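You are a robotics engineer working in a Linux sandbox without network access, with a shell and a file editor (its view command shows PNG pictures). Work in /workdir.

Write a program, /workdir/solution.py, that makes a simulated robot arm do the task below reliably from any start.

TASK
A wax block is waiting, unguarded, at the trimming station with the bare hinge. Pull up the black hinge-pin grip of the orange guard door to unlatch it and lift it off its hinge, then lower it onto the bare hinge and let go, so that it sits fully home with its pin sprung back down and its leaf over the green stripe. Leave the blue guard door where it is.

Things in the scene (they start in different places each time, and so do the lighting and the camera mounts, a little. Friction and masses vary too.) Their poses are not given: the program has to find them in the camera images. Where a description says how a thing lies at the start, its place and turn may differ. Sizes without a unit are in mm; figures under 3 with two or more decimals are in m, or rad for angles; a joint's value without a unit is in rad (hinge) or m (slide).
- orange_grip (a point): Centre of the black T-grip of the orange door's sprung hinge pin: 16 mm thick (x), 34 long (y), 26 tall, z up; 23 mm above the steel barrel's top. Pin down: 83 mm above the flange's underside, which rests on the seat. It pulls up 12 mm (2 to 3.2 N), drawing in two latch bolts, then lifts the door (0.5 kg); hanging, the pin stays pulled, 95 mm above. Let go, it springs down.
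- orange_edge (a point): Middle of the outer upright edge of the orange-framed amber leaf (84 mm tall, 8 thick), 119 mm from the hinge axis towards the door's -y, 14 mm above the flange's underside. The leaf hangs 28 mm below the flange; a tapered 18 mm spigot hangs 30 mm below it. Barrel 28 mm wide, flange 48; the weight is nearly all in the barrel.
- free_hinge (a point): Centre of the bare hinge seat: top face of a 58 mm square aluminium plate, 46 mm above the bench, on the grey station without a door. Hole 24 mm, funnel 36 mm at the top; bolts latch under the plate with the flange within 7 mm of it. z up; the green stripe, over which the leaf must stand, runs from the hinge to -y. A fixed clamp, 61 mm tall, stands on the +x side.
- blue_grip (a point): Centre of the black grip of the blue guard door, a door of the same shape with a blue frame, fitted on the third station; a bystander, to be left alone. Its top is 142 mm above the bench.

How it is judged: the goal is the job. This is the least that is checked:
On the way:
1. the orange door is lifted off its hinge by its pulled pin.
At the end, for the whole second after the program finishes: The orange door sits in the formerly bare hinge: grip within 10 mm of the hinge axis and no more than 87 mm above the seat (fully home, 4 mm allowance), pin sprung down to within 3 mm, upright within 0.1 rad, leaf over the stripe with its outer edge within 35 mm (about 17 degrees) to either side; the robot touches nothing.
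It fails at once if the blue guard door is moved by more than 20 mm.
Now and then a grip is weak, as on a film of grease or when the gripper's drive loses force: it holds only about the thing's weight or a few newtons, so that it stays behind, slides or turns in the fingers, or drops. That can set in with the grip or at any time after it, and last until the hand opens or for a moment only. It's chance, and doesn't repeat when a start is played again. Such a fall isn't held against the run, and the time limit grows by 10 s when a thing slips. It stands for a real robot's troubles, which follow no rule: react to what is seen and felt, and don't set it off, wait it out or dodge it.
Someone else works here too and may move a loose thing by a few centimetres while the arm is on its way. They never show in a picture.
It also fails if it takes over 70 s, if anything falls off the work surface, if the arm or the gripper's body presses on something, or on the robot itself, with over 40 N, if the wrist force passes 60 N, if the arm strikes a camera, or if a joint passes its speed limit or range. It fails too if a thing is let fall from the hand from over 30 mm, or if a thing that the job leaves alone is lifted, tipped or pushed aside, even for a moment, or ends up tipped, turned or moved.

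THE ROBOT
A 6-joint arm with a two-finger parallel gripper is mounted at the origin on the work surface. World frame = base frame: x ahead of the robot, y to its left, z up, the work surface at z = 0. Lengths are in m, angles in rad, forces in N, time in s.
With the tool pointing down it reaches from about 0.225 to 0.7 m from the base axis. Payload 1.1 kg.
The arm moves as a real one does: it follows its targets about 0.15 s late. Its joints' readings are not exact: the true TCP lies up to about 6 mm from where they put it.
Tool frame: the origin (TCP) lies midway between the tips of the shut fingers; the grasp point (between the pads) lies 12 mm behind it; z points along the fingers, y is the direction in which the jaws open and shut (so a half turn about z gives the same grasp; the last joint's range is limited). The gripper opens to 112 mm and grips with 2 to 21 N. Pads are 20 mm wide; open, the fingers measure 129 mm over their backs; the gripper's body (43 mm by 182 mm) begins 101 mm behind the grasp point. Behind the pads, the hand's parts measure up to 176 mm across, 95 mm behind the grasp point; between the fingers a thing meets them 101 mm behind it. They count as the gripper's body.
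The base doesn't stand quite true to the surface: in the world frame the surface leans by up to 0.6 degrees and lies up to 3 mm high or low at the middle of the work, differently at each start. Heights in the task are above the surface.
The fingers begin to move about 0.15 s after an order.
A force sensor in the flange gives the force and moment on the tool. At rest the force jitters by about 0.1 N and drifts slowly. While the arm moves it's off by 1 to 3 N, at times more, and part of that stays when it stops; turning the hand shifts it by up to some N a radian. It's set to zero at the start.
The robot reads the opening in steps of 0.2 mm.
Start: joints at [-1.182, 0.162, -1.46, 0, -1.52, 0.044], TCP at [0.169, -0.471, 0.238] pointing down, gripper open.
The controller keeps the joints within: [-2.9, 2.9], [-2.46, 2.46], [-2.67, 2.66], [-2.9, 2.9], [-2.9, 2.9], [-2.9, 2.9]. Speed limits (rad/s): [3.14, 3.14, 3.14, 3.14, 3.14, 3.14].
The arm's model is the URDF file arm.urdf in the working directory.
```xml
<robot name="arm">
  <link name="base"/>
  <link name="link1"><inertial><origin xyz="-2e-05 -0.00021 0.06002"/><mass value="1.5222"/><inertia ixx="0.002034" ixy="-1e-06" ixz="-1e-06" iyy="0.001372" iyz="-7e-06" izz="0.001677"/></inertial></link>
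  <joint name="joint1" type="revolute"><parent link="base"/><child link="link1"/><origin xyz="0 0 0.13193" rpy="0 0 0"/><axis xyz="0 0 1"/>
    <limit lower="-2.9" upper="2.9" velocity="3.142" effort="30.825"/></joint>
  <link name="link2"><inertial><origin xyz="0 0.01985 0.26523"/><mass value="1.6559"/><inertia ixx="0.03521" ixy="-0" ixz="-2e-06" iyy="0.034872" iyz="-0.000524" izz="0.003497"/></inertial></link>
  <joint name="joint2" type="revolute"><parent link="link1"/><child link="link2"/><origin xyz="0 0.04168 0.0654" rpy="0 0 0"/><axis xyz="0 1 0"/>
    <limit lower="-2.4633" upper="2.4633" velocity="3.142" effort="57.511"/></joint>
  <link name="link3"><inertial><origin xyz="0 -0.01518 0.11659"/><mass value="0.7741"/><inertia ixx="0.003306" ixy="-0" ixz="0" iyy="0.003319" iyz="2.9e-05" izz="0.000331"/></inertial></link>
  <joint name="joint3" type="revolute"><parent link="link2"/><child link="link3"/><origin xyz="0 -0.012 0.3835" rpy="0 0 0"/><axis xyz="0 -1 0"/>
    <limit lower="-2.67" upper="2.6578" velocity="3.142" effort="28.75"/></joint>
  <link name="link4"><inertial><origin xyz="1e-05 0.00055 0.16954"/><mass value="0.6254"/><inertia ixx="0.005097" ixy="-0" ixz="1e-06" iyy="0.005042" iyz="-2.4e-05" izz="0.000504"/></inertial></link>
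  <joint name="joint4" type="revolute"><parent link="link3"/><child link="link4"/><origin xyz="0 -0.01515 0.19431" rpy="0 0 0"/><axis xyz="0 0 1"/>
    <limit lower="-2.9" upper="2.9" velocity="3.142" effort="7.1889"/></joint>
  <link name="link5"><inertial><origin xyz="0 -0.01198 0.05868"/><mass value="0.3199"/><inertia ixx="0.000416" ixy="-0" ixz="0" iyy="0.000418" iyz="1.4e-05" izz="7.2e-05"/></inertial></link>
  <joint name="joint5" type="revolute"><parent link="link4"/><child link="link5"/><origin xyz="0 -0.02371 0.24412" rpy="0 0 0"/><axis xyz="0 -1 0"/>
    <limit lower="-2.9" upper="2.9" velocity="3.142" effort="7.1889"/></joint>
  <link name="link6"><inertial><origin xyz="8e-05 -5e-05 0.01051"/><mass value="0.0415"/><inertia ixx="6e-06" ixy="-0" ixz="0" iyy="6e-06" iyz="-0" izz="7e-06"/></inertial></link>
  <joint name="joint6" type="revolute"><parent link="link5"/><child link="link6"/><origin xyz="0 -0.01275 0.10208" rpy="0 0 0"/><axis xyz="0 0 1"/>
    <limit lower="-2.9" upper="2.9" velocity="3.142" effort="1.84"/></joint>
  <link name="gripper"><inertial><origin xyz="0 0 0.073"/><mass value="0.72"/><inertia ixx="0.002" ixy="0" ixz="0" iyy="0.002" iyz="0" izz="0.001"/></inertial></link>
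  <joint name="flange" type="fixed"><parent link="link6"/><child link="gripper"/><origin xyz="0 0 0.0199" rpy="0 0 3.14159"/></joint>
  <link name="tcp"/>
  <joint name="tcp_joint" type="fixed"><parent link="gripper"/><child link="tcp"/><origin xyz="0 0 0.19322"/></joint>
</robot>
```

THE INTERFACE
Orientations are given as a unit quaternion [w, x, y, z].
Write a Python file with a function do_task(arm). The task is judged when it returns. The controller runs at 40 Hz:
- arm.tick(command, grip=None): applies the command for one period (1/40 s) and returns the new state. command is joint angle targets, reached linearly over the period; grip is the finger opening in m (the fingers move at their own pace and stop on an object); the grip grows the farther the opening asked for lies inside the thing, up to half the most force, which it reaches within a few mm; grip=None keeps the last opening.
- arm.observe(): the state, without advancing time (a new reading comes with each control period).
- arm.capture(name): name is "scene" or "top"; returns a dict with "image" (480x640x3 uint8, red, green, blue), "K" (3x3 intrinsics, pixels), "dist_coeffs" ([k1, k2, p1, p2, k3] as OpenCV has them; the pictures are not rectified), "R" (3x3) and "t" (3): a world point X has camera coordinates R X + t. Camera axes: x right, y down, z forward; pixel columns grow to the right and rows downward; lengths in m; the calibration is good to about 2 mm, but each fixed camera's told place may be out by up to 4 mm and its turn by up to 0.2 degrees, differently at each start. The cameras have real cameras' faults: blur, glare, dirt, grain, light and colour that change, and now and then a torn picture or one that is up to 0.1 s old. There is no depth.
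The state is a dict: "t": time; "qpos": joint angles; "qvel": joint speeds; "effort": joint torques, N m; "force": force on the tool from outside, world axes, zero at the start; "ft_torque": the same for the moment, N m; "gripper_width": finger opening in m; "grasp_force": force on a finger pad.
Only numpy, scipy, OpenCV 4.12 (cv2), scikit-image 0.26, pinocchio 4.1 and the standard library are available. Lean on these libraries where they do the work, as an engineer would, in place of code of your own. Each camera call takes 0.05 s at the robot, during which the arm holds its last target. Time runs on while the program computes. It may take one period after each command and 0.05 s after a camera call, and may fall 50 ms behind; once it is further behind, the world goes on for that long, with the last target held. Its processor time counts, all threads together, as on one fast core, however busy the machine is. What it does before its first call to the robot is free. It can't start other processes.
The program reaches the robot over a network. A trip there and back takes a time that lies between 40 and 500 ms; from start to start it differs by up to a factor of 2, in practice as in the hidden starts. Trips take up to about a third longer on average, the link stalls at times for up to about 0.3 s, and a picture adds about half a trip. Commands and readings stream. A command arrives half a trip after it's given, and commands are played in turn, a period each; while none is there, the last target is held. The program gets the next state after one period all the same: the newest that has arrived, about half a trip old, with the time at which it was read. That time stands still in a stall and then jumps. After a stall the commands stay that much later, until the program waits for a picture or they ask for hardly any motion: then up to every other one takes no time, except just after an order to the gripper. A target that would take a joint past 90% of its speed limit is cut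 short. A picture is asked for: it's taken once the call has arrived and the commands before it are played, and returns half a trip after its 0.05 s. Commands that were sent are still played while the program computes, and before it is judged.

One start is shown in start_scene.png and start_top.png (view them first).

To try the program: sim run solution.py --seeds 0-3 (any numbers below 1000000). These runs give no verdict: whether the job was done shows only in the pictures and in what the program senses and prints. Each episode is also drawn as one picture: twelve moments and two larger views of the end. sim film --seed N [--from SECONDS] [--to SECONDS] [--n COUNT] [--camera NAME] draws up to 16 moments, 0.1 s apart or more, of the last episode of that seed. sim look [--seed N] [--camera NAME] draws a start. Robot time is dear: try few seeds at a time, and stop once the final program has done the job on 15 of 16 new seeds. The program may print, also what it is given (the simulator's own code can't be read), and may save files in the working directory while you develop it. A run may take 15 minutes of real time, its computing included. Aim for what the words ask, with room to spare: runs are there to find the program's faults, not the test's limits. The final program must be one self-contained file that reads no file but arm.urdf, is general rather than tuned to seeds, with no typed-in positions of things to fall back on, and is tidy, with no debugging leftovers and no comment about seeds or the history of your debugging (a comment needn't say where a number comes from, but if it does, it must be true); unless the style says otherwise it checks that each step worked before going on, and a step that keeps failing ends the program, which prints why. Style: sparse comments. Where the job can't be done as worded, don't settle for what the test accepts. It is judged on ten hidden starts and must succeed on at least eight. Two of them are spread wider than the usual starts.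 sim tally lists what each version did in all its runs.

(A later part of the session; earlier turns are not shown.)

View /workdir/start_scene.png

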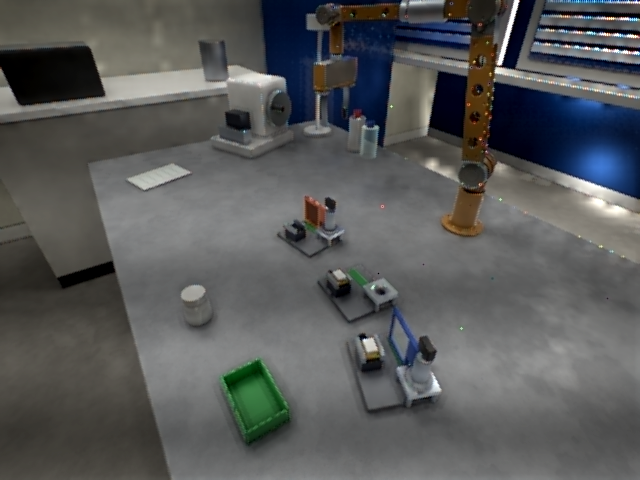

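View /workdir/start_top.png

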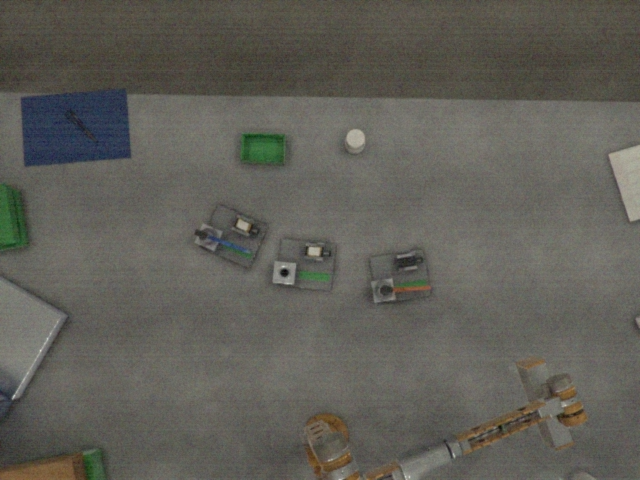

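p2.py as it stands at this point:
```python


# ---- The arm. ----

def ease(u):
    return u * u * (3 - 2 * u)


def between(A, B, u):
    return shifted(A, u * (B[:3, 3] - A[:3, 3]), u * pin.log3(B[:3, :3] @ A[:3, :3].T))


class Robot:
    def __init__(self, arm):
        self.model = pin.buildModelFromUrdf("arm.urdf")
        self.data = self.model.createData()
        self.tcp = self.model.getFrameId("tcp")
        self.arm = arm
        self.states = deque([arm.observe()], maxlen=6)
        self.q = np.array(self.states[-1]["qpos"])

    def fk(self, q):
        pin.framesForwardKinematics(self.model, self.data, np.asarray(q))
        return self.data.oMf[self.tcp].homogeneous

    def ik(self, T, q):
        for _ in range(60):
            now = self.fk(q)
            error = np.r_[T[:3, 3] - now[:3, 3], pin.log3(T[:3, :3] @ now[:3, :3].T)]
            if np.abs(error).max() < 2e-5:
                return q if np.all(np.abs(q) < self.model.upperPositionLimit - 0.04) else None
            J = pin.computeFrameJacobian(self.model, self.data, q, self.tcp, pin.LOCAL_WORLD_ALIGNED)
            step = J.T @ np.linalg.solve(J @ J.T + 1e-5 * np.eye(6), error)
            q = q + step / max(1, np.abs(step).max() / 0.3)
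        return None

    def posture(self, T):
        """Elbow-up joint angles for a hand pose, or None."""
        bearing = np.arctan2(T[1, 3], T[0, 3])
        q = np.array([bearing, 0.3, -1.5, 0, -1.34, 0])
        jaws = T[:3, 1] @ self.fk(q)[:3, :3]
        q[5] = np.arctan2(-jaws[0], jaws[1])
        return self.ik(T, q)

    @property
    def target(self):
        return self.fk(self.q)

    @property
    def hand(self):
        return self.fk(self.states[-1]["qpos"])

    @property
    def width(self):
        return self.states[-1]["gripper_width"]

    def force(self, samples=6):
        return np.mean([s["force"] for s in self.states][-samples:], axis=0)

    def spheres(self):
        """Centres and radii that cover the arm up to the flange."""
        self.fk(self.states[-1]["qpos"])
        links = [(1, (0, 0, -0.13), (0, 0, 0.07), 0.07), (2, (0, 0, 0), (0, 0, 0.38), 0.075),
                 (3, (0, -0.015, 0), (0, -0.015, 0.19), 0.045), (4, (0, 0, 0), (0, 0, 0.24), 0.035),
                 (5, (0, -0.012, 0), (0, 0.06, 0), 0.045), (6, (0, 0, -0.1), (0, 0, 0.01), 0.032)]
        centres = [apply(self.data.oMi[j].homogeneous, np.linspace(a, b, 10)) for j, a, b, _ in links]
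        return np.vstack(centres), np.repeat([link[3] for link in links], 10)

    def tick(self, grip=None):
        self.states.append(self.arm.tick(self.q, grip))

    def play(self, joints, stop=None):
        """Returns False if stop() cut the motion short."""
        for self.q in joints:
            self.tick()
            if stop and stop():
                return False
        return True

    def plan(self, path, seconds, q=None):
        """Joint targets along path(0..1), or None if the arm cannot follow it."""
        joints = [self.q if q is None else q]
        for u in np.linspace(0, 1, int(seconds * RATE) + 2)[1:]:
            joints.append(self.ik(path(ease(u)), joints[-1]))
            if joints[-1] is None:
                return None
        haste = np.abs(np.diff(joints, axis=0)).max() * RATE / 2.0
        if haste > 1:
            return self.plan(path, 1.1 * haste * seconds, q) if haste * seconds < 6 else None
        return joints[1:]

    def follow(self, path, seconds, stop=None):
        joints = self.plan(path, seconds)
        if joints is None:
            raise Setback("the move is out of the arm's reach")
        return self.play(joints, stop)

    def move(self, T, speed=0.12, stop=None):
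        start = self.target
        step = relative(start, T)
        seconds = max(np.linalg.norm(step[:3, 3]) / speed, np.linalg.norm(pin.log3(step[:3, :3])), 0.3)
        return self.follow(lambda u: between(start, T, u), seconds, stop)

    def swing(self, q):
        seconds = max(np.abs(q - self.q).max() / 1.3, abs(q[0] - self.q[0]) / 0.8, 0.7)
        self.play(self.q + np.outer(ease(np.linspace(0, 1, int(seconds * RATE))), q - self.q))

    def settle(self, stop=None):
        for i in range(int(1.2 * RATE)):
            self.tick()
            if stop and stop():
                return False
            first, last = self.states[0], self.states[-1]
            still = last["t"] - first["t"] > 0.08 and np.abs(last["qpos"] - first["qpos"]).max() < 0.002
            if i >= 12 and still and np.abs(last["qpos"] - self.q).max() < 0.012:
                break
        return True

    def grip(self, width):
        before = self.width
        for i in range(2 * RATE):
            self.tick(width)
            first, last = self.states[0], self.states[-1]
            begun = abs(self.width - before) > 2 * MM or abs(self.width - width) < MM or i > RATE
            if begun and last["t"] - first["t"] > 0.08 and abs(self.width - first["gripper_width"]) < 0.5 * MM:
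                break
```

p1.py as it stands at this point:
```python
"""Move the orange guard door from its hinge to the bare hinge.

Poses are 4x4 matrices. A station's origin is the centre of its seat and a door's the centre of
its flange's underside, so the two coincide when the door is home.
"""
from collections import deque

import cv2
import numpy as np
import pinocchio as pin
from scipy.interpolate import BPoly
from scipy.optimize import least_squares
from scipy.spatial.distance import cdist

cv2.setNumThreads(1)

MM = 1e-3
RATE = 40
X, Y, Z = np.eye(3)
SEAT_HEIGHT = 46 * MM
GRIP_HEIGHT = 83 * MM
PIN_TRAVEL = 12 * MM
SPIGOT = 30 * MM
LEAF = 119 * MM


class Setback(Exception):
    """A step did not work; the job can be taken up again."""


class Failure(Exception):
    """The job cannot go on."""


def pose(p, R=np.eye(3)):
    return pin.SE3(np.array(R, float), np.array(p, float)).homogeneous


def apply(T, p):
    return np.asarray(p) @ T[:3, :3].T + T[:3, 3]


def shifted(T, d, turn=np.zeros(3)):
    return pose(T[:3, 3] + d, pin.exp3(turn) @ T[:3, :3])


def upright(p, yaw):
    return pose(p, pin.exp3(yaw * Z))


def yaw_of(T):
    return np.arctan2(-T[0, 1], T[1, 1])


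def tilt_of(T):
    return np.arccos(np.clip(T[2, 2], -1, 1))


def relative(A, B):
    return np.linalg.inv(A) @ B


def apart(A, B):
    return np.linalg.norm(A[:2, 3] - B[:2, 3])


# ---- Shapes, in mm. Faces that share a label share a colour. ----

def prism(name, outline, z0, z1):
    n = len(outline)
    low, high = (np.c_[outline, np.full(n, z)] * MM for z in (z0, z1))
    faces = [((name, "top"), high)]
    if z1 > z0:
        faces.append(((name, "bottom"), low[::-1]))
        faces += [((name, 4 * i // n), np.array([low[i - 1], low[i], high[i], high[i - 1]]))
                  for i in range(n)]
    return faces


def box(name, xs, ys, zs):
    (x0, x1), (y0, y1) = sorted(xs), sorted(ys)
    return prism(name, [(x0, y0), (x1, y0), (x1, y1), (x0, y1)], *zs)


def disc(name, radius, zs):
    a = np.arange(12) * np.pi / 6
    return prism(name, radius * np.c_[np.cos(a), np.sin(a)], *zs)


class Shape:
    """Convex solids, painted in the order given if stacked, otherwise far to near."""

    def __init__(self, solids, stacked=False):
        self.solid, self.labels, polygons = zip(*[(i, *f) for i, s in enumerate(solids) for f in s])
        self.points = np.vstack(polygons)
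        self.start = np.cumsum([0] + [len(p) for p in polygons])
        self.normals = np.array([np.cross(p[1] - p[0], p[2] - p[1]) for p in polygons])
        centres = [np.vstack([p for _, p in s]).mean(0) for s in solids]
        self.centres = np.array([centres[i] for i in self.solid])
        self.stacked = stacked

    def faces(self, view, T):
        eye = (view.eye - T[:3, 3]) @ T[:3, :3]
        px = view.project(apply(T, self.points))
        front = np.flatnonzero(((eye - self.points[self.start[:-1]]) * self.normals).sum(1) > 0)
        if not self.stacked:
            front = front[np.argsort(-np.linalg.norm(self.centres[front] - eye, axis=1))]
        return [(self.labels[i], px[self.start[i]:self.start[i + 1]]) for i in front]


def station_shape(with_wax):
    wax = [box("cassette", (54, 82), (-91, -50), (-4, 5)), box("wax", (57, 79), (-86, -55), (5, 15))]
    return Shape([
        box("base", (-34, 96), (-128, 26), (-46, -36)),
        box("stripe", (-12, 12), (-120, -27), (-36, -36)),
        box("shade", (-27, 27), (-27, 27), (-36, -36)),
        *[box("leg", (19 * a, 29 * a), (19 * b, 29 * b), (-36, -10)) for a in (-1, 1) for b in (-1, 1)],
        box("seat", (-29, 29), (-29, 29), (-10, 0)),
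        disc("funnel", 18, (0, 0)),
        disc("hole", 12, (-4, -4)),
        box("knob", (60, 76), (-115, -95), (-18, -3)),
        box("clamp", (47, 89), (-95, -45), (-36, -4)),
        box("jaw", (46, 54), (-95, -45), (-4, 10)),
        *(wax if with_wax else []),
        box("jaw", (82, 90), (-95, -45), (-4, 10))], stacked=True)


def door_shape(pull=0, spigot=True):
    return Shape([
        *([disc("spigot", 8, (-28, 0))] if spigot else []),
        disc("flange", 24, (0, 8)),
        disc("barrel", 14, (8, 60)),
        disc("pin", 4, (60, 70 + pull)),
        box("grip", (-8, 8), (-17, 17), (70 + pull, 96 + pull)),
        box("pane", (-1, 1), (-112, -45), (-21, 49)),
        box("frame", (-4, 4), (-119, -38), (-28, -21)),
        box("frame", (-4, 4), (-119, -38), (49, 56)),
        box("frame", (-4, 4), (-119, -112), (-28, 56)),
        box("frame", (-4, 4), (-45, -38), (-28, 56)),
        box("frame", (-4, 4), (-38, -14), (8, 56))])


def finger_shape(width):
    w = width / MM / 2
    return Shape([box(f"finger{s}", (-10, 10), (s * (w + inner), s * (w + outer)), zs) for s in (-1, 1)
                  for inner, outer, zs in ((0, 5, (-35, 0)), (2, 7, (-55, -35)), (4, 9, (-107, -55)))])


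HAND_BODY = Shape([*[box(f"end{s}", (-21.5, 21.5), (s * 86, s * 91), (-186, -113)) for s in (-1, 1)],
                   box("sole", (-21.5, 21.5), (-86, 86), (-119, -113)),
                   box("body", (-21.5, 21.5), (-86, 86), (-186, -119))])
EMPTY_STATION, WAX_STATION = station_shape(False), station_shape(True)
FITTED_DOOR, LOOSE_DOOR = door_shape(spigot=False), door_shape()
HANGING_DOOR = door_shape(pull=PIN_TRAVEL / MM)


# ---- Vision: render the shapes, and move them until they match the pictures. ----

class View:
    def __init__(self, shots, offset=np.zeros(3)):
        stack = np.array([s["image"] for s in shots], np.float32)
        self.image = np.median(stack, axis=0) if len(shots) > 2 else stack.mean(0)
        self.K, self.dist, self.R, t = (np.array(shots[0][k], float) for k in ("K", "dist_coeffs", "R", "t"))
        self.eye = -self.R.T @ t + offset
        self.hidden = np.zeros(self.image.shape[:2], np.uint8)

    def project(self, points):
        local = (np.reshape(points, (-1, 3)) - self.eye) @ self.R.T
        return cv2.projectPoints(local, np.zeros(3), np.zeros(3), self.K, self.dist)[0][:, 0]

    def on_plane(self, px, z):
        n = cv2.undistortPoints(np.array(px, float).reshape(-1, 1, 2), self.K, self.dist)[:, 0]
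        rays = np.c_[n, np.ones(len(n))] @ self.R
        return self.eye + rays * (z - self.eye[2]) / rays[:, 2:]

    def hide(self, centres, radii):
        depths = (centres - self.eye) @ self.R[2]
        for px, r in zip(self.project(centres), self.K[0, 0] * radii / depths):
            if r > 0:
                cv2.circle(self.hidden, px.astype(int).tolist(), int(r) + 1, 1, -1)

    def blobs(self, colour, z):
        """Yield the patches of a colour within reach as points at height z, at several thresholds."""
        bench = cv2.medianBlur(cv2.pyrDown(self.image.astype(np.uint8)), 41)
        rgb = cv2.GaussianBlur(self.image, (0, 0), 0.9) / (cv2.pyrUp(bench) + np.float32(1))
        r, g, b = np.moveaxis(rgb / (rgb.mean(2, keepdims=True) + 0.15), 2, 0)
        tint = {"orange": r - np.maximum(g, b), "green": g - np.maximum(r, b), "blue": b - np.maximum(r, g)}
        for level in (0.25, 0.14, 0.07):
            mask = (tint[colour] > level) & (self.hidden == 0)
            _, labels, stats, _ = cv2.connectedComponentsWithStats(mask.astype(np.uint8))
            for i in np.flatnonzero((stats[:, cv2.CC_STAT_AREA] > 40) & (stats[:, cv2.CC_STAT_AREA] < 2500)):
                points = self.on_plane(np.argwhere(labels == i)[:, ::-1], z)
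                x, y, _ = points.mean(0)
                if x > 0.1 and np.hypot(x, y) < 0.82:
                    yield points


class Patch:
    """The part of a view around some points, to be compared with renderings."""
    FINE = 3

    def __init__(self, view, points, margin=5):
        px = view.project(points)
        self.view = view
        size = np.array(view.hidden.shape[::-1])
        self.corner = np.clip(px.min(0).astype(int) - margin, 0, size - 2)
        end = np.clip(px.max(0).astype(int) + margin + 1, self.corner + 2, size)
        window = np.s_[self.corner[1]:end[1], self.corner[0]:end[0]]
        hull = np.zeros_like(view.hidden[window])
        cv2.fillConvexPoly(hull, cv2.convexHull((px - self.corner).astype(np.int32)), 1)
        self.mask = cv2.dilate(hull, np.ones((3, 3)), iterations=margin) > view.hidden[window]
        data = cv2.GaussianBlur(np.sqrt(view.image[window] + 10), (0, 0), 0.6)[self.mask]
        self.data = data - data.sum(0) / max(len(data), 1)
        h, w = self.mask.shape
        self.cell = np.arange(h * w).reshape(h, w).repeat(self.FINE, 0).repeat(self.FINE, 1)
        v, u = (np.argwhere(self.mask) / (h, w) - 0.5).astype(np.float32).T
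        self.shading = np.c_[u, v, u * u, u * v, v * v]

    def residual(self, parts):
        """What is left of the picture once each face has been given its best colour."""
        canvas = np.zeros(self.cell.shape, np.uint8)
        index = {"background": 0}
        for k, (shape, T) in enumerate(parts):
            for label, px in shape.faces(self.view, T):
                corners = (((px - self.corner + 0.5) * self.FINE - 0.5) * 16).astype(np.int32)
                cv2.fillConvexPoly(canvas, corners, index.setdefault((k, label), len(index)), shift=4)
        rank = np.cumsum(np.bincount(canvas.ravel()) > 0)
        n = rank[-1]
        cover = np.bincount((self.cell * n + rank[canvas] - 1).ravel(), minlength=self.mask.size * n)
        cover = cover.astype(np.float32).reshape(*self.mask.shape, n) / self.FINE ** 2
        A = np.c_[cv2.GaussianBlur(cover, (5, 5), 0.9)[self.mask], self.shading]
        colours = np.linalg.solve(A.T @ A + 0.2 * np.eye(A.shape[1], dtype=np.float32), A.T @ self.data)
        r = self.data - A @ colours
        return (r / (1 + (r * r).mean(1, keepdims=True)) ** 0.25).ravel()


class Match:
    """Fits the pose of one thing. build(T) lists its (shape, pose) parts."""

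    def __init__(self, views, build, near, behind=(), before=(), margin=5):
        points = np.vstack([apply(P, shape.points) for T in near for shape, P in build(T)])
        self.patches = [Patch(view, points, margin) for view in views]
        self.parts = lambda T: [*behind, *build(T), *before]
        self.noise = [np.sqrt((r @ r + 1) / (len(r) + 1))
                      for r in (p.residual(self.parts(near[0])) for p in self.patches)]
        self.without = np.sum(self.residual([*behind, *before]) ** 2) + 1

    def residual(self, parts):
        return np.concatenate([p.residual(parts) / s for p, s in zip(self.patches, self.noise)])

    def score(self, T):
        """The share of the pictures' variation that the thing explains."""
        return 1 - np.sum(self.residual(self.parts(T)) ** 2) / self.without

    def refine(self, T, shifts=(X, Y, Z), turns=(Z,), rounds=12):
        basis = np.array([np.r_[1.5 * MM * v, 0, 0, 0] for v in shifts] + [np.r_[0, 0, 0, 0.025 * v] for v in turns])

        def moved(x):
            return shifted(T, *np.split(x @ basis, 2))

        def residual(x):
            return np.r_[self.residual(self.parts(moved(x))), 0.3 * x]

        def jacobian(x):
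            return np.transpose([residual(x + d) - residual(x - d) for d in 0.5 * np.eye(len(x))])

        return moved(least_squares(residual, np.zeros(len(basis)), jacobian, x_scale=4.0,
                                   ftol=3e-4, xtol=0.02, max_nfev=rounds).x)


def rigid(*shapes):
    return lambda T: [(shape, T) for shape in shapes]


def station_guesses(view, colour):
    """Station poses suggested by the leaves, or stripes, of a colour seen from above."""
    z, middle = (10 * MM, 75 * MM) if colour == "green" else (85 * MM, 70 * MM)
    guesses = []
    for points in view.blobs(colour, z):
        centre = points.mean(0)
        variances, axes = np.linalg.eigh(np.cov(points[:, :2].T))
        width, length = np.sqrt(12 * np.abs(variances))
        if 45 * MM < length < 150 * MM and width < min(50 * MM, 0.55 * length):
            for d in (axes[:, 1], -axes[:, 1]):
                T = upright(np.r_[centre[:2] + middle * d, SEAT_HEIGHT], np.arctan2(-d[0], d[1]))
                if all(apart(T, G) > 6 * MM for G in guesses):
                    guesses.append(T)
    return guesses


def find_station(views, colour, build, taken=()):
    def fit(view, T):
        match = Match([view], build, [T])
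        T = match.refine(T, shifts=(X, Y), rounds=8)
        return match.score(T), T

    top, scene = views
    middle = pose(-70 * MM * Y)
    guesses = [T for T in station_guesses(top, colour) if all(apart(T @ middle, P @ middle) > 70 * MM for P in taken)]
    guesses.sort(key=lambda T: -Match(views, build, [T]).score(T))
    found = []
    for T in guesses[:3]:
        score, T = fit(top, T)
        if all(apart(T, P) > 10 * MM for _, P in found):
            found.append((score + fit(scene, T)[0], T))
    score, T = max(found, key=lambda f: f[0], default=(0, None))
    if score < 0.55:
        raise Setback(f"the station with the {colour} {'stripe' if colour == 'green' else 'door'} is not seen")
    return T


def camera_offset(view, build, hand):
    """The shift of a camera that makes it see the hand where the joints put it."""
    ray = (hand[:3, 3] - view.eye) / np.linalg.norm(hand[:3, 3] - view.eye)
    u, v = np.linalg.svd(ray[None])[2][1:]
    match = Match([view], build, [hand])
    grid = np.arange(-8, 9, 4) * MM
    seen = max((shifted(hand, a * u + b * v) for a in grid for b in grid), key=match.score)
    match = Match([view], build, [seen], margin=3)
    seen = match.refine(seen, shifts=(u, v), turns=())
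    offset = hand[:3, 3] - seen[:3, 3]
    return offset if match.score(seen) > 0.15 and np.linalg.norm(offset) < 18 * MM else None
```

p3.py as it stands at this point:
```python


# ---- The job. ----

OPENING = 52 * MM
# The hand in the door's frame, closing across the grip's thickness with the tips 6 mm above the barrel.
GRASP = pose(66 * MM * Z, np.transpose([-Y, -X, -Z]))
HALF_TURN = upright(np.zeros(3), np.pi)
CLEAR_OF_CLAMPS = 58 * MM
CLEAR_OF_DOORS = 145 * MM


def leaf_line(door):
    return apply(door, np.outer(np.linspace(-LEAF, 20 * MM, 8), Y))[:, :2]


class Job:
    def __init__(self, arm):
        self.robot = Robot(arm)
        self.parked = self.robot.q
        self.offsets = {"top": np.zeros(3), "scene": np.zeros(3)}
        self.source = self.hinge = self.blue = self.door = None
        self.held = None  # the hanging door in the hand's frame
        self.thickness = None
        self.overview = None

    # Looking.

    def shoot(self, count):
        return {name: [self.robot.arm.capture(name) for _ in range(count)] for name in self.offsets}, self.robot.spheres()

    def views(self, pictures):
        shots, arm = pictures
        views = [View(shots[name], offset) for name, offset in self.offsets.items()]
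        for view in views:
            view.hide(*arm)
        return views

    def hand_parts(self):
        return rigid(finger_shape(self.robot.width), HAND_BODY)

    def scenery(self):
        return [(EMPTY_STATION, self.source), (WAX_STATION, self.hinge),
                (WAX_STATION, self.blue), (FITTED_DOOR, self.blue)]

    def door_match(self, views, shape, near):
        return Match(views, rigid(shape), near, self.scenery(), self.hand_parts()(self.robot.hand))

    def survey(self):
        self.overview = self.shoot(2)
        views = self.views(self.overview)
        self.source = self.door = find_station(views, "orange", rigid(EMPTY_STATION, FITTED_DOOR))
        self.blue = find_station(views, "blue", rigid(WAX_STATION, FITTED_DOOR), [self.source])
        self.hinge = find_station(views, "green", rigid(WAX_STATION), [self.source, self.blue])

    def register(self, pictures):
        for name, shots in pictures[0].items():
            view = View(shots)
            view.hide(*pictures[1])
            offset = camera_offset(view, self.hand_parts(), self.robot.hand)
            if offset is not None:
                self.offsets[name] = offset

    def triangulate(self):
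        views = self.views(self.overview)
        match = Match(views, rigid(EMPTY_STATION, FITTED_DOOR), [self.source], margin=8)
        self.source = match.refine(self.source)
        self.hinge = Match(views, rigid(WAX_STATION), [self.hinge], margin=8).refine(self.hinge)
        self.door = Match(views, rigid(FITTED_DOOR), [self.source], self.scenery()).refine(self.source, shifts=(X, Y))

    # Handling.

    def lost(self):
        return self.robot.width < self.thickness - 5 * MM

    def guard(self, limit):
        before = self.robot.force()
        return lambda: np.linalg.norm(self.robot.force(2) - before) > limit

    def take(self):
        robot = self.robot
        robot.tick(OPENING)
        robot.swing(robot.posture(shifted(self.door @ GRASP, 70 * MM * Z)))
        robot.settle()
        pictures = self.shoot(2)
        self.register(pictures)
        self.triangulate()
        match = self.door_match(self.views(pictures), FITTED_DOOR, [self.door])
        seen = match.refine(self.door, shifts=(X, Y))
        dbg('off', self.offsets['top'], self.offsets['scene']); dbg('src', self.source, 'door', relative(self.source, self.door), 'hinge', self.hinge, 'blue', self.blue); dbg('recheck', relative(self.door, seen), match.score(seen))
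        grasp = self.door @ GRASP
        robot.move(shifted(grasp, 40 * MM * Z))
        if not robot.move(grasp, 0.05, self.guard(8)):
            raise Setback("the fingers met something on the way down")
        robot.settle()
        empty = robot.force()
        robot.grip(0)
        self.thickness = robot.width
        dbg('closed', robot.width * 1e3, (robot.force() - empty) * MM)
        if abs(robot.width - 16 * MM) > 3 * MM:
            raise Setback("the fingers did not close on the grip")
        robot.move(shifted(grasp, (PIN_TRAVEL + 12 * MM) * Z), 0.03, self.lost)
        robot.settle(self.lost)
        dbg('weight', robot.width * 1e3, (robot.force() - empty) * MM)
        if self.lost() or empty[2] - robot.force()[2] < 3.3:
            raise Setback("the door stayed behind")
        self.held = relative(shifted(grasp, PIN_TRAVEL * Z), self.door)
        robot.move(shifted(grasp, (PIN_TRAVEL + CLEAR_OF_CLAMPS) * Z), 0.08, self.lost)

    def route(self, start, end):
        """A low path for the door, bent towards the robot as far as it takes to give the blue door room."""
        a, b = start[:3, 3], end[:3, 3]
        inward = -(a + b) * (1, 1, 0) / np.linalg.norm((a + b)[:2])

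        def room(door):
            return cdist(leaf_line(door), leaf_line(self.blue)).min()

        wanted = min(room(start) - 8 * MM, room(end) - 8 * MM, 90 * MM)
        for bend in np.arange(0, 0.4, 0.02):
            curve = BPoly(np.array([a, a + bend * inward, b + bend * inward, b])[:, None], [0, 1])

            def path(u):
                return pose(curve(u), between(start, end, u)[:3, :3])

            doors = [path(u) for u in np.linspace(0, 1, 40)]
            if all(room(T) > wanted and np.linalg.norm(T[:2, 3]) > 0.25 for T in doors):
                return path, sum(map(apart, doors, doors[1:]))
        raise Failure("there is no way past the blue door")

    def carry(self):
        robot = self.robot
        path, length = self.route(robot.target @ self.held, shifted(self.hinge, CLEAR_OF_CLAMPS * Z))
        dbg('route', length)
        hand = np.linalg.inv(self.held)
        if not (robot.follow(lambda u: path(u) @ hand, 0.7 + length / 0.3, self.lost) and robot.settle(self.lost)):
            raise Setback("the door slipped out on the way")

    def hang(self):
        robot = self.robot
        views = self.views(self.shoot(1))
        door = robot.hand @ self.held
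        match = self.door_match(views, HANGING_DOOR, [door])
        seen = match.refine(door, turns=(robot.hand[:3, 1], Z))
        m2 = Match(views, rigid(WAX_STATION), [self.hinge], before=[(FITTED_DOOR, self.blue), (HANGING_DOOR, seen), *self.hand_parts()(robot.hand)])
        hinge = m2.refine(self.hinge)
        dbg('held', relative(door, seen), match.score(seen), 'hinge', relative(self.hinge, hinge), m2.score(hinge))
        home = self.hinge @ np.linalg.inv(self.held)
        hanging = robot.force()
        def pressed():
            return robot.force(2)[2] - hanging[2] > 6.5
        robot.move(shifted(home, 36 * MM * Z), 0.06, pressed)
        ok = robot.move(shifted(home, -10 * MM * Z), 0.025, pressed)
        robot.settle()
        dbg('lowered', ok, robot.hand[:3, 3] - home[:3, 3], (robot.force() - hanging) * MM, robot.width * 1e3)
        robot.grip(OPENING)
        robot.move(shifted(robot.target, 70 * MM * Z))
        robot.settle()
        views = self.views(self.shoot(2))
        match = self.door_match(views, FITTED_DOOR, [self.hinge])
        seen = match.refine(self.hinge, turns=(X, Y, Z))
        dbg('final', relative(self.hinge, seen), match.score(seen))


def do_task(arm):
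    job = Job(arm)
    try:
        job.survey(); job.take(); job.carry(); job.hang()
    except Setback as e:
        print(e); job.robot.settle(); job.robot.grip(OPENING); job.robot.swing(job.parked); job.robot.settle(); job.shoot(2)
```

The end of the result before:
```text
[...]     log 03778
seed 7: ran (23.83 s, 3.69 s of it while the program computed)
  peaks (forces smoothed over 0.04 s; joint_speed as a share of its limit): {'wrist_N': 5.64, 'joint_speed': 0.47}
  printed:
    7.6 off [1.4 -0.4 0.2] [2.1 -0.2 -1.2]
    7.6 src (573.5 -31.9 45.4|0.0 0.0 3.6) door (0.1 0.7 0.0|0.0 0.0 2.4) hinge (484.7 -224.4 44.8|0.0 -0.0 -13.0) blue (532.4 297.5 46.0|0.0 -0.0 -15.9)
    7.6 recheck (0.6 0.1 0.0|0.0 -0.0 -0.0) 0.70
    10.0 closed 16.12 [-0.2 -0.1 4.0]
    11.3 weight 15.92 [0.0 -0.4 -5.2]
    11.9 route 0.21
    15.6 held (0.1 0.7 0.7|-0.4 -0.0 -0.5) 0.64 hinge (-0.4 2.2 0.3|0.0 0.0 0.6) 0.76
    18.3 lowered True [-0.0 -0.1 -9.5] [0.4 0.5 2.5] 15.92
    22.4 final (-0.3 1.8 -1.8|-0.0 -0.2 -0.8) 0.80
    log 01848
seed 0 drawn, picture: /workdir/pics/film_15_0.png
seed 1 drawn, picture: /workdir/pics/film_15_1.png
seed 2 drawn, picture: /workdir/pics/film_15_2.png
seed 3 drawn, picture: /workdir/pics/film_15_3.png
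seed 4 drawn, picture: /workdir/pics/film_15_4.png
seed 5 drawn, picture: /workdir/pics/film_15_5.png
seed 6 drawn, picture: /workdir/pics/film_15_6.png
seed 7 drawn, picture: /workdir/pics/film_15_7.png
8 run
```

```bash
cd /workdir; python3 - <<'E'
s=open('p2.py').read()
s=s.replace('''    def spheres(self):
        """Centres and radii that cover the arm up to the flange."""''','''    def spheres(self, with_hand):
        """Centres and radii that cover the arm."""''')
s=s.replace('''(0, 0, 0.01), 0.032)]
''','''(0, 0, 0.01), 0.032)]
        if with_hand:
            links.append((6, (0, -0.07, 0.065), (0, 0.07, 0.065), 0.06))
''')
open('p2.py','w').write(s)
s=open('p1.py').read()
s=s.replace('''def camera_offset''','''def track_station(views, shape, T, before):
    """Refit a known station, searching around it in case it has been moved. Returns score and pose."""
    def fit(start):
        match = Match(views, rigid(shape), [start], before=before)
        seen = match.refine(start)
        return match.score(seen), seen

    best = fit(T)
    if best[0] < 0.4 or apart(best[1], T) > 8 * MM:
        grid = np.arange(-48, 49, 12) * MM
        near = [shifted(T, (x, y, 0)) for x in grid for y in grid]
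        other = fit(max(near, key=Match(views, rigid(shape), near, before=before).score))
        best = max(best, other, key=lambda f: f[0])
    return best


def camera_offset''')
open('p1.py','w').write(s)
E
cat > p3.py <<'E'


# ---- The job. ----

DEADLINE = 62
CLEARANCE = 36 * MM  # between the open fingers and the grip, both sides together
PAD_DEPTH = 12 * MM
CLEAR_OF_CLAMPS = 62 * MM
CLEAR_OF_DOORS = 145 * MM
SPIGOT_TIP = pose(-SPIGOT * Z)
LEAF_MIDDLE = np.array([0, -70, 17]) * MM
HALF_TURN = upright(np.zeros(3), np.pi)


def leaf_line(door):
    return apply(door, np.outer(np.linspace(-LEAF, 20 * MM, 8), Y))[:, :2]


def turned_about(T, point, turn):
    return pose(point, pin.exp3(turn)) @ shifted(T, -point)


def in_hinge(door, station):
    offset = relative(station, door)
    return apart(door, station) < 10 * MM and abs(offset[2, 3]) < 20 * MM and tilt_of(offset) < 0.25


def grasp_of(door):
    """The hand's pose on the grip, as near to pointing down as can be, and the grip's size between the pads."""
    if abs(door[2, 0]) < abs(door[2, 1]) + 0.3:
        # A little towards the leaf, so that its weight hardly twists the pads.
        jaws, size, point = door[:3, 0], 16 * MM, GRIP_HEIGHT * Z - 4 * MM * Y
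    else:
        jaws, size, point = door[:3, 1], 34 * MM, GRIP_HEIGHT * Z
    side = np.cross(Z, jaws) / np.linalg.norm(jaws[:2])
    along = np.cross(side, jaws)
    return pose(apply(door, point) + PAD_DEPTH * along, np.c_[side, jaws, along]), size


class Job:
    def __init__(self, arm):
        self.robot = Robot(arm)
        self.parked = self.robot.q
        self.offsets = {"top": np.zeros(3), "scene": np.zeros(3)}
        self.overview = None
        self.source = self.hinge = self.blue = self.door = None
        self.held = None  # the hanging door in the hand's frame
        self.size = 0

    def shoot(self, count, hide_hand=False):
        shots = {name: [self.robot.arm.capture(name) for _ in range(count)] for name in self.offsets}
        return shots, self.robot.spheres(hide_hand)

    def views(self, pictures):
        shots, arm = pictures
        views = [View(shots[name], offset) for name, offset in self.offsets.items()]
        for view in views:
            view.hide(*arm)
        return views

    def hand_parts(self):
        return rigid(finger_shape(self.robot.width), HAND_BODY)

    def scenery(self):
        return [(EMPTY_STATION, self.source), (WAX_STATION, self.hinge),
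                (WAX_STATION, self.blue), (FITTED_DOOR, self.blue)]

    def door_match(self, views, shape, near):
        return Match(views, rigid(shape), near, self.scenery(), self.hand_parts()(self.robot.hand))

    def survey(self):
        self.overview = self.shoot(2, hide_hand=True)
        views = self.views(self.overview)
        if self.hinge is None:
            self.source = self.door = find_station(views, "orange", rigid(EMPTY_STATION, FITTED_DOOR))
            self.blue = find_station(views, "blue", rigid(WAX_STATION, FITTED_DOOR), [self.source])
            self.hinge = find_station(views, "green", rigid(WAX_STATION), [self.source, self.blue])
        else:
            self.find_door(views)
            self.measure()

    def find_door(self, views):
        blobs = [p for p in views[0].blobs("orange", 30 * MM) if np.ptp(p, axis=0).max() < 0.17]
        if not blobs:
            raise Setback("the orange door is not seen")
        middle = min((p.mean(0) for p in blobs), key=lambda p: np.linalg.norm(p - apply(self.door, LEAF_MIDDLE)))
        seated = [shifted(T, 0, a * Z) for T in (self.source, self.hinge) for a in np.arange(-0.6, 0.61, 0.1)
                  if np.linalg.norm((apply(T, LEAF_MIDDLE) - middle)[:2]) < 60 * MM]
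        if seated:
            start = max(seated, key=Match(views, rigid(FITTED_DOOR), seated, self.scenery()).score)
            match = Match(views, rigid(FITTED_DOOR), [start], self.scenery())
            door = match.refine(start, turns=(X, Y, Z))
            dbg('seated?', relative(start, door), match.score(door))
            if in_hinge(door, start) and match.score(door) > 0.45:
                self.door = door
                return
        turns = [pin.exp3(yaw * Z) @ pin.exp3(lean * Y) for yaw in np.arange(16) * np.pi / 8
                 for lean in (-1.65, -0.9, 0, 0.9, 1.65)]
        fallen = [pose(middle - R @ LEAF_MIDDLE + 25 * MM * R[2, 2] * Z, R) for R in turns]
        match = Match(views, rigid(LOOSE_DOOR), fallen, self.scenery())
        fits = [self.fit_fallen(views, T) for T in sorted(fallen, key=match.score)[-4:]]
        dbg('fallen', *fits, *map(match.score, fits))
        door = max(fits, key=match.score)
        if match.score(door) < 0.25:
            raise Setback("the way the door lies is not clear")
        self.door = door

    def fit_fallen(self, views, T):
        return Match(views, rigid(LOOSE_DOOR), [T], self.scenery(), margin=8).refine(T, turns=(X, Y, Z))

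    def measure(self):
        """Refit the stations and the door to the overview, in both cameras at once."""
        views = self.views(self.overview)
        if not self.standing():
            self.door = self.fit_fallen(views, self.door)
        else:
            self.door = Match(views, rigid(FITTED_DOOR), [self.door], self.scenery()).refine(self.door)
        doors = [(FITTED_DOOR, self.blue), (FITTED_DOOR, self.door)]
        self.source = track_station(views, EMPTY_STATION, self.source, doors)[1]
        self.hinge = track_station(views, WAX_STATION, self.hinge, doors)[1]
        if self.standing():
            self.door = Match(views, rigid(FITTED_DOOR), [self.door], self.scenery()).refine(self.door)
        dbg('src', self.source, 'hinge', self.hinge, 'door', self.door)

    def standing(self):
        return in_hinge(self.door, self.source) or in_hinge(self.door, self.hinge)

    def door_is_home(self):
        if not in_hinge(self.door, self.hinge):
            return False
        offset = relative(self.hinge, self.door)
        match = Match(self.views(self.overview), rigid(FITTED_DOOR), [self.door], self.scenery(), margin=10)
        down, up = (np.sum(match.residual([*self.scenery(), (shape, self.door)]) ** 2)
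                    for shape in (FITTED_DOOR, UNLATCHED_DOOR))
        dbg('final', offset, up / down)
        return offset[2, 3] < 6 * MM and tilt_of(offset) < 0.1 and abs(yaw_of(offset)) < 0.15 and down < up

    def register(self, pictures):
        shots, arm = pictures
        for name in shots:
            view = View(shots[name])
            view.hide(*arm)
            offset = camera_offset(view, self.hand_parts(), self.robot.hand)
            dbg('offset', name, offset)
            if offset is not None:
                self.offsets[name] = offset

    def sight_held_door(self, views, swings=(0,)):
        """Where the door hangs, allowing for its having slid or swung between the pads."""
        hand = self.robot.hand
        pads, jaws = apply(hand, -PAD_DEPTH * Z), hand[:3, 1]
        near = [turned_about(hand @ self.held @ pose(-slide * MM * Z), pads, a * jaws)
                for a in swings for slide in (0, 8, 16, 24)]
        start = max(near, key=self.door_match(views, HANGING_DOOR, near).score)
        match = self.door_match(views, HANGING_DOOR, [start])
        door = match.refine(start, turns=(jaws,))
        dbg('held', relative(hand @ self.held, door), match.score(door))
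        return door if match.score(door) > 0.25 else hand @ self.held

    def lost(self):
        return self.robot.width < self.size - 6 * MM

    def choose_grasp(self):
        """Of the two like grasps, the one that leaves the last joint most room here and at the hinge."""
        grasp, self.size = grasp_of(self.door)
        at_hinge = grasp_of(self.hinge)[0]
        jaws = self.hinge[:3, :3] @ relative(self.door, grasp)[:3, 1] @ at_hinge[:3, :3]
        at_hinge = at_hinge @ upright(np.zeros(3), np.arctan2(-jaws[0], jaws[1]))

        def strain(turn):
            postures = [self.robot.posture(T @ turn) for T in (grasp, at_hinge)]
            return max(np.pi if q is None else abs(q[5]) for q in postures)

        return grasp @ min((np.eye(4), HALF_TURN), key=strain)

    def take_hold(self):
        robot = self.robot
        above = robot.posture(self.choose_grasp() @ pose(-(65 if self.standing() else 180) * MM * Z))
        if above is None:
            raise Setback("the grip is out of reach")
        robot.tick(self.size + CLEARANCE)
        robot.swing(above)
        if not self.standing():
            robot.move(robot.target @ pose(115 * MM * Z))
        robot.settle()
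        pictures = self.shoot(2)
        self.register(pictures)
        self.measure()
        match = self.door_match(self.views(pictures), FITTED_DOOR, [self.door])
        seen = match.refine(self.door, shifts=(X, Y))
        dbg('recheck', relative(self.door, seen), match.score(seen))
        if match.score(seen) < 0.25 or np.abs(leaf_line(seen) - leaf_line(self.door)).max() > 10 * MM:
            raise Setback("the door is not where it was")

        grasp, self.size = grasp_of(self.door)
        if grasp[:3, 1] @ robot.target[:3, 1] < 0:
            grasp = grasp @ HALF_TURN
        empty = robot.force()

        def touching():
            return robot.force(2)[2] - empty[2] > 5

        if not (robot.move(grasp @ pose(-35 * MM * Z), 0.08, touching) and robot.move(grasp, 0.03, touching)
                and robot.settle(touching)):
            robot.move(robot.hand @ pose(-2 * MM * Z))
            robot.settle()
            dbg('touched', relative(grasp, robot.target))
            if relative(robot.target, grasp)[2, 3] > 16 * MM:
                raise Setback("the fingers met something on the way to the grip")
        robot.grip(0)
        dbg('closed', robot.width * 1e3, (robot.force() - empty) * MM, robot.states[-1]['grasp_force'])
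        if abs(robot.width - self.size) > 4 * MM:
            raise Setback("the fingers did not close on the grip")

    def unhinge(self):
        robot = self.robot
        grasp, empty = robot.target, robot.force()
        self.held = relative(grasp, self.door @ pose(-PIN_TRAVEL * Z))
        # The hold is checked with the spigot still in its hole, where the door can be set back.
        robot.move(shifted(grasp, (PIN_TRAVEL + 18 * MM) * Z), 0.035, self.lost)
        robot.settle()
        if self.lost():
            raise Setback("the door stayed behind")
        weight = empty[2] - robot.force()[2]
        slip = relative(robot.hand @ self.held, self.sight_held_door(self.views(self.shoot(1))))
        dbg('weight', weight, robot.states[-1]['grasp_force'])
        if slip[2, 3] < -7 * MM or tilt_of(slip) > 0.2 or robot.states[-1]["grasp_force"] < 6:
            if not self.lost():
                self.lower(grasp)
            self.held = None
            raise Setback("the grip does not hold the door")
        if not robot.move(shifted(grasp, (PIN_TRAVEL + CLEAR_OF_CLAMPS) * Z), 0.08, self.lost):
            raise Setback("the door slipped out as it was lifted")

    def stand_up(self):
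        """Raise a fallen door on its spigot, letting it swivel between the pads, then lift it and turn it."""
        robot = self.robot
        grasp, door = robot.target, self.door
        axis = np.cross(door[:3, 2], Z)
        turn = tilt_of(door) * axis / np.linalg.norm(axis)
        foot = (door @ SPIGOT_TIP)[:3, 3]
        pads = apply(relative(door, grasp), -PAD_DEPTH * Z)
        pads[:2] = np.clip(pads[:2], -4 * MM, 4 * MM)
        pivot = apply(relative(grasp, door), pads)
        floor = apply(door, LOOSE_DOOR.points)[:, 2].min()
        jaws = pin.exp3(turn) @ grasp[:3, 1]
        level = pose(np.zeros(3), np.c_[np.cross(Z, jaws), jaws, -Z])

        def door_at(u):
            T = turned_about(door, foot, u * turn)
            return shifted(T, (floor - apply(T, LOOSE_DOOR.points)[:, 2].min()) * Z)

        def hand_at(u):
            return pose(apply(door_at(u), pads), between(grasp, level, u)[:3, :3]) @ pose(-pivot)

        robot.follow(hand_at, 3.0, self.lost)
        self.held = relative(hand_at(1), door_at(1) @ pose(-PIN_TRAVEL * Z))
        near_blue = cdist([foot[:2]], leaf_line(self.blue)).min() < LEAF + 60 * MM
        height = self.hinge[2, 3] + (CLEAR_OF_DOORS if near_blue else CLEAR_OF_CLAMPS)
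        robot.move(shifted(robot.target, (height - (robot.target @ self.held)[2, 3]) * Z), 0.08, self.lost)
        if self.lost():
            raise Setback("the door slipped out as it was raised")
        goal = robot.posture(pose(robot.target[:3, 3], (self.hinge @ np.linalg.inv(self.held))[:3, :3]))
        if goal is not None:
            robot.swing(goal)
        robot.settle()
        self.held = relative(robot.hand, self.sight_held_door(self.views(self.shoot(1)), np.arange(-1.2, 1.21, 0.15)))

    def route(self, start, end):
        """A low path for the door, bent towards the robot as far as it takes to give the blue door room."""
        a, b = start[:3, 3], end[:3, 3]
        inward = -(a + b) * (1, 1, 0) / np.linalg.norm((a + b)[:2])

        def room(door):
            return cdist(leaf_line(door), leaf_line(self.blue)).min()

        wanted = min(room(start) - 8 * MM, room(end) - 8 * MM, 90 * MM)
        for bend in np.arange(0, 0.4, 0.02):
            curve = BPoly(np.array([a, a + bend * inward, b + bend * inward, b])[:, None], [0, 1])

            def path(u):
                return pose(curve(u), between(start, end, u)[:3, :3])

            doors = [path(u) for u in np.linspace(0, 1, 40)]
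            if all(room(T) > wanted and np.linalg.norm(T[:2, 3]) > 0.25 for T in doors):
                return path, sum(map(apart, doors, doors[1:]))
        raise Failure("there is no way past the blue door")

    def carry(self):
        robot = self.robot
        path, length = self.route(robot.target @ self.held, shifted(self.hinge, CLEAR_OF_CLAMPS * Z))
        dbg('route', length)
        hand = np.linalg.inv(self.held)
        if not (robot.follow(lambda u: path(u) @ hand, 0.7 + length / 0.3, self.lost) and robot.settle(self.lost)):
            raise Setback("the door slipped out on the way")

    def lower(self, T, speed=0.03):
        """Go down to T, or until the door's whole weight has left the hand."""
        robot = self.robot
        hanging = robot.force()[2]

        def pressing():
            return robot.force(2)[2] - hanging > 7 or self.lost()

        if not (robot.move(T, speed, pressing) and robot.settle(pressing)):
            robot.move(robot.hand)
            robot.settle()
        return robot.force()[2] - hanging

    def hang(self):
        robot = self.robot
        views = self.views(self.shoot(1))
        door = self.sight_held_door(views)
        before = [(FITTED_DOOR, self.blue), (HANGING_DOOR, door), *self.hand_parts()(robot.hand)]
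        score, hinge = track_station(views, WAX_STATION, self.hinge, before)
        error = relative(relative(self.hinge, robot.hand @ self.held @ SPIGOT_TIP), relative(hinge, door @ SPIGOT_TIP))
        dbg('error', error, score)
        if score > 0.3 and (np.linalg.norm(error[:3, 3]) > 5 * MM or tilt_of(error) > 0.05):
            self.hinge, self.held = hinge, relative(robot.hand, door)
        home = self.hinge @ np.linalg.inv(self.held)
        above = shifted(home, CLEAR_OF_CLAMPS * Z)
        robot.move(shifted(home, (SPIGOT + 14 * MM) * Z), 0.05, self.lost)
        relief = self.lower(shifted(home, -10 * MM * Z))
        short = robot.hand[2, 3] - home[2, 3]
        if short < 0 and relief < 1.5:
            relief += self.lower(shifted(home, -18 * MM * Z))
        dbg('lowered', short * 1e3, relief, robot.width * 1e3)
        if self.lost():
            raise Setback("the door slipped out over the hinge")
        if short > 12 * MM:
            robot.move(above, 0.06)
            raise Setback("the spigot did not enter the hinge")
        self.door, self.held = self.hinge, None

    def withdraw(self):
        robot = self.robot
        if np.array_equal(robot.q, self.parked):
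            return
        robot.grip(self.size + CLEARANCE)
        robot.move(robot.target @ pose(-40 * MM * Z), 0.08)
        robot.move(shifted(robot.target, max(0.2 - robot.target[2, 3], 0) * Z), 0.2)
        robot.swing(self.parked)
        robot.settle()

    def attempt(self):
        """Take the job on from wherever it stands. Returns True once the door is seen to be home."""
        if self.held is not None and self.lost():
            self.door, self.held = self.robot.hand @ self.held, None
        if self.held is None:
            self.withdraw()
            self.survey()
            if self.door_is_home():
                return True
            self.take_hold()
            if self.standing():
                self.unhinge()
            else:
                self.stand_up()
        self.carry()
        self.hang()
        self.withdraw()
        return False


def do_task(arm):
    job = Job(arm)
    for _ in range(6):
        try:
            if job.attempt():
                print("Done: the orange door is home on the bare hinge.")
                return
            why = "the door was hung but has not been seen to be home"
        except Setback as setback:
            why = str(setback)
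            print(f"Setback: {why}.")
        if arm.observe()["t"] > DEADLINE:
            break
    print(f"Stopping: {why}.")
E
sed -i 's|^HANGING_DOOR = .*|HANGING_DOOR, UNLATCHED_DOOR = door_shape(PIN_TRAVEL / MM), door_shape(PIN_TRAVEL / MM, spigot=False)|' p1.py
cat > drop.py <<'E'

_carry=Job.carry
def _c(self):
    if not hasattr(self,'_d'):
        self._d=1; r=self.robot; t0=r.tick; n=[0]
        L=apart(self.source,self.hinge); rng=np.random.default_rng(int(L*1e2)); k=int(rng.uniform(.15,.75)*(0.7+L/0.3)*40)-4
        def tk(g=None):
            n[0]+=1
            t0(0.0175 if n[0]==k else 0.0 if n[0]==k+12 else g)
        r.tick=tk
    _carry(self)
Job.carry=_c
E
cat p1.py p2.py p3.py dev.py drop.py > rund.py; sim run rund.py --seeds 2-5
```

```text
seed 2: ran (31.13 s, 3.64 s of it while the program computed)
  peaks (forces smoothed over 0.04 s; joint_speed as a share of its limit): {'wrist_N': 5.15, 'joint_speed': 0.4}
  printed:
    7.0 offset top [-6.0 -0.8 -1.2]
    7.1 offset scene [1.7 -2.7 2.2]
    8.3 src (655.6 74.2 42.5|0.0 -0.0 -20.4) hinge (543.4 301.3 44.1|0.0 -0.0 -17.8) door (658.8 75.5 44.1|0.0 -0.0 -13.5)
    8.4 recheck (0.0 -0.1 0.0|0.0 -0.0 -0.0) 0.54
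    11.4 closed 15.92 [-0.1 0.1 0.5] 10.45
    14.1 held (-0.3 2.5 1.2|3.3 0.0 -0.0) 0.42
    14.1 weight 5.14 10.46
    14.6 route 0.25
    Setback: the door slipped out on the way.
    Setback: the orange door is not seen.
    Setback: the orange door is not seen.
    Setback: the orange door is not seen.
    Setback: the orange door is not seen.
    Setback: the orange door is not seen.
    Stopping: the orange door is not seen.
    log 03668
seed 3: ran (55.08 s, 11.03 s of it while the program computed)
  peaks (forces smoothed over 0.04 s; joint_speed as a share of its limit): {'wrist_N': 18.6, 'joint_speed': 0.63}
  printed:
    6.5 offset top [-0.2 1.2 -0.2]
    6.7 offset scene [3.5 -2.0 0.4]
    8.1 src (532.3 -194.0 42.3|0.0 -0.0 -3.7) hinge (520.9 55.0 41.2|0.0 0.0 0.9) door (532.0 -197.4 36.6|0.0 -0.0 -5.6)
    8.2 recheck (-0.4 -0.9 0.0|0.0 0.0 0.1) 0.76
    11.1 closed 15.92 [0.2 0.1 1.5] 13.54
    13.6 held (1.8 0.8 2.7|0.3 0.0 -0.0) 0.62
    13.6 weight 6.55 10.47
    14.2 route 0.25
    Setback: the door slipped out on the way.
    22.6 fallen (438.8 -35.2 30.2|18.7 94.0 -17.6) (463.9 -42.4 29.2|37.2 89.6 -33.2) (409.4 -33.0 30.3|0.8 94.7 1.3) (496.4 -116.5 29.4|-70.6 -74.4 -62.6) 0.36 0.37 0.43 0.48
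    23.2 src (531.9 -192.6 42.8|0.0 -0.0 -3.6) hinge (520.9 55.0 41.2|0.0 0.0 0.9) door (496.4 -116.5 29.4|-70.6 -74.4 -62.6)
    27.6 offset top [2.6 0.7 0.2]
    27.7 offset scene [1.8 -0.8 -0.5]
    28.5 src (532.2 -191.6 43.2|0.0 -0.0 -3.3) hinge (521.6 55.1 41.3|0.0 0.0 1.3) door (497.4 -115.8 29.1|-70.4 -73.0 -61.4)
    28.7 recheck (0.0 0.0 -0.0|0.0 -0.0 -0.0) 0.49
    31.1 touched (0.2 -0.3 -7.5|0.0 0.0 -0.4)
    31.9 closed 36.22 [0.2 -0.4 -0.2] 10.43
    39.5 held (-11.8 -7.1 -9.7|0.0 3.4 0.0) 0.71
    39.5 route 0.22
    42.3 held (1.1 -0.8 -0.8|-0.0 -0.4 -0.0) 0.65
    42.6 error (1.9 -0.8 0.1|-0.0 -0.4 -0.1) 0.69
    45.1 lowered -9.27 2.49 34.03
    53.0 seated? (0.4 4.0 -0.3|0.4 0.9 0.2) 0.71
    53.6 src (532.2 -191.6 43.2|0.0 -0.0 -3.3) hinge (521.1 54.7 40.9|0.0 0.0 1.4) door (521.9 59.1 41.0|0.4 0.9 1.5)
    53.6 final (0.8 4.4 0.1|0.4 0.9 0.1) 1.15
    Done: the orange door is home on the bare hinge.
    log 01296
seed 4: ran (60.83 s, 12.62 s of it while the program computed)
  peaks (forces smoothed over 0.04 s; joint_speed as a share of its limit): {'wrist_N': 26.07, 'joint_speed': 0.5}
  printed:
    6.9 offset top [3.5 1.4 0.7]
    7.0 offset scene [1.0 0.7 -1.6]
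    8.3 src (662.6 16.7 44.4|0.0 -0.0 -6.3) hinge (595.8 223.2 45.9|0.0 -0.0 -18.5) door (664.3 18.6 45.0|0.0 0.0 0.6)
    8.4 recheck (0.0 -0.0 0.0|0.0 -0.0 0.0) 0.67
    11.3 closed 15.92 [0.4 -0.5 0.7] 10.40
    13.8 held (-1.5 -1.0 -0.8|-0.6 -0.0 0.0) 0.56
    13.8 weight 5.25 10.46
    14.4 route 0.22
    Setback: the door slipped out on the way.
    25.7 fallen (547.7 138.3 27.5|-14.9 -64.9 -25.5) (435.2 117.4 21.1|-40.5 87.5 38.6) (556.3 132.1 20.0|-29.4 -91.2 -27.0) (549.0 139.1 26.4|-21.1 -92.9 -22.7) 0.43 0.43 0.56 0.50
    26.6 src (662.7 17.7 45.1|0.0 -0.0 -6.5) hinge (595.8 223.2 45.8|0.0 -0.0 -18.6) door (553.8 134.4 18.6|-27.8 -93.6 -23.9)
    31.9 offset top [3.3 3.6 0.6]
    32.0 offset scene [1.8 2.0 -2.8]
    33.0 src (663.3 19.9 44.8|0.0 -0.0 -6.7) hinge (596.4 224.8 45.4|0.0 -0.0 -18.9) door (553.9 134.5 18.6|-27.8 -93.6 -23.9)
    33.2 recheck (0.2 0.9 1.4|1.0 -0.0 -0.1) 0.51
    35.8 touched (0.5 -0.0 -12.2|-0.0 0.0 -0.0)
    36.6 closed 35.82 [0.3 -0.1 -0.9] 10.30
    44.5 held (32.8 -0.7 1.1|0.0 -20.7 -0.0) 0.73
    44.5 route 0.12
    47.5 held (3.5 2.0 0.9|-0.0 0.3 0.0) 0.62
    47.8 error (4.0 3.6 3.5|-0.0 0.3 -0.4) 0.68
    50.5 lowered -8.20 1.85 34.03
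    58.9 seated? (1.3 -0.1 1.8|-0.4 0.3 -1.9) 0.73
    59.3 src (663.3 19.9 44.8|0.0 -0.0 -6.7) hinge (595.3 223.5 42.8|0.0 -0.0 -18.5) door (596.3 222.5 44.0|-0.3 0.4 -20.6)
    59.3 final (1.3 -0.6 1.2|-0.4 0.3 -2.1) 1.21
    Done: the orange door is home on the bare hinge.
    log 01548
seed 5: ran (59.33 s, 14.07 s of it while the program computed)
  peaks (forces smoothed over 0.04 s; joint_speed as a share of its limit): {'wrist_N': 9.93, 'joint_speed': 0.63}
  printed:
    6.5 offset top [-0.9 -1.5 -0.4]
    6.7 offset scene [-0.1 2.7 -1.6]
    9.1 src (508.2 260.6 45.5|0.0 -0.0 -6.4) hinge (465.6 -290.8 41.0|0.0 -0.0 -10.3) door (507.2 262.1 43.8|0.0 -0.0 -7.1)
    9.3 recheck (0.0 0.0 0.0|0.0 -0.0 -0.1) 0.58
    12.1 closed 15.92 [0.5 -0.2 0.2] 10.46
    14.5 held (-1.7 -2.0 0.5|1.3 0.0 -0.0) 0.59
    14.5 weight 5.07 10.47
    15.1 route 0.62
    Setback: the door slipped out on the way.
    26.0 fallen (477.8 -189.0 23.7|-28.2 -82.7 -39.4) (489.7 -215.8 23.1|-50.2 -84.2 -53.8) (435.3 -154.3 40.8|15.8 64.7 -23.7) (434.4 -156.2 28.0|27.0 96.9 -16.9) 0.36 0.37 0.43 0.52
    26.7 src (507.2 257.6 42.4|0.0 -0.0 -6.4) hinge (465.6 -290.7 40.8|0.0 -0.0 -10.3) door (434.4 -156.2 28.0|27.0 96.9 -16.9)
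    30.6 offset top [4.2 -0.3 0.4]
    30.6 offset scene [-0.7 1.8 -2.0]
    32.4 src (509.4 258.9 46.9|0.0 -0.0 -6.4) hinge (470.6 -289.7 41.3|0.0 -0.0 -10.1) door (439.7 -154.8 24.7|25.3 97.8 -19.4)
    32.5 recheck (0.1 0.2 -0.3|-0.1 0.0 -0.0) 0.64
    35.1 touched (0.5 0.0 -6.1|-0.0 0.1 0.4)
    35.9 closed 34.03 [0.1 0.2 -0.8] 10.45
    44.1 held (-26.6 2.2 -4.6|-0.0 15.9 0.1) 0.76
    44.1 route 0.18
    47.1 held (-2.4 1.0 3.4|-0.0 1.0 0.0) 0.62
    47.3 error (-4.0 3.9 3.9|-0.0 1.0 0.3) 0.58
    50.4 lowered -5.80 9.32 34.03
    57.3 seated? (1.9 -1.0 -0.4|-0.7 0.4 -2.2) 0.66
    57.9 src (509.5 258.9 46.9|0.0 -0.0 -6.4) hinge (470.7 -292.0 41.0|0.0 -0.0 -10.3) door (472.7 -294.1 40.5|-0.6 0.5 -12.6)
    57.9 final (2.4 -1.7 -0.5|-0.7 0.4 -2.3) 1.09
    Done: the orange door is home on the bare hinge.
    log 01780
seed 2 drawn, picture: /workdir/pics/film_19_2.png
seed 3 drawn, picture: /workdir/pics/film_19_3.png
seed 4 drawn, picture: /workdir/pics/film_19_4.png
seed 5 drawn, picture: /workdir/pics/film_19_5.png
4 run
```

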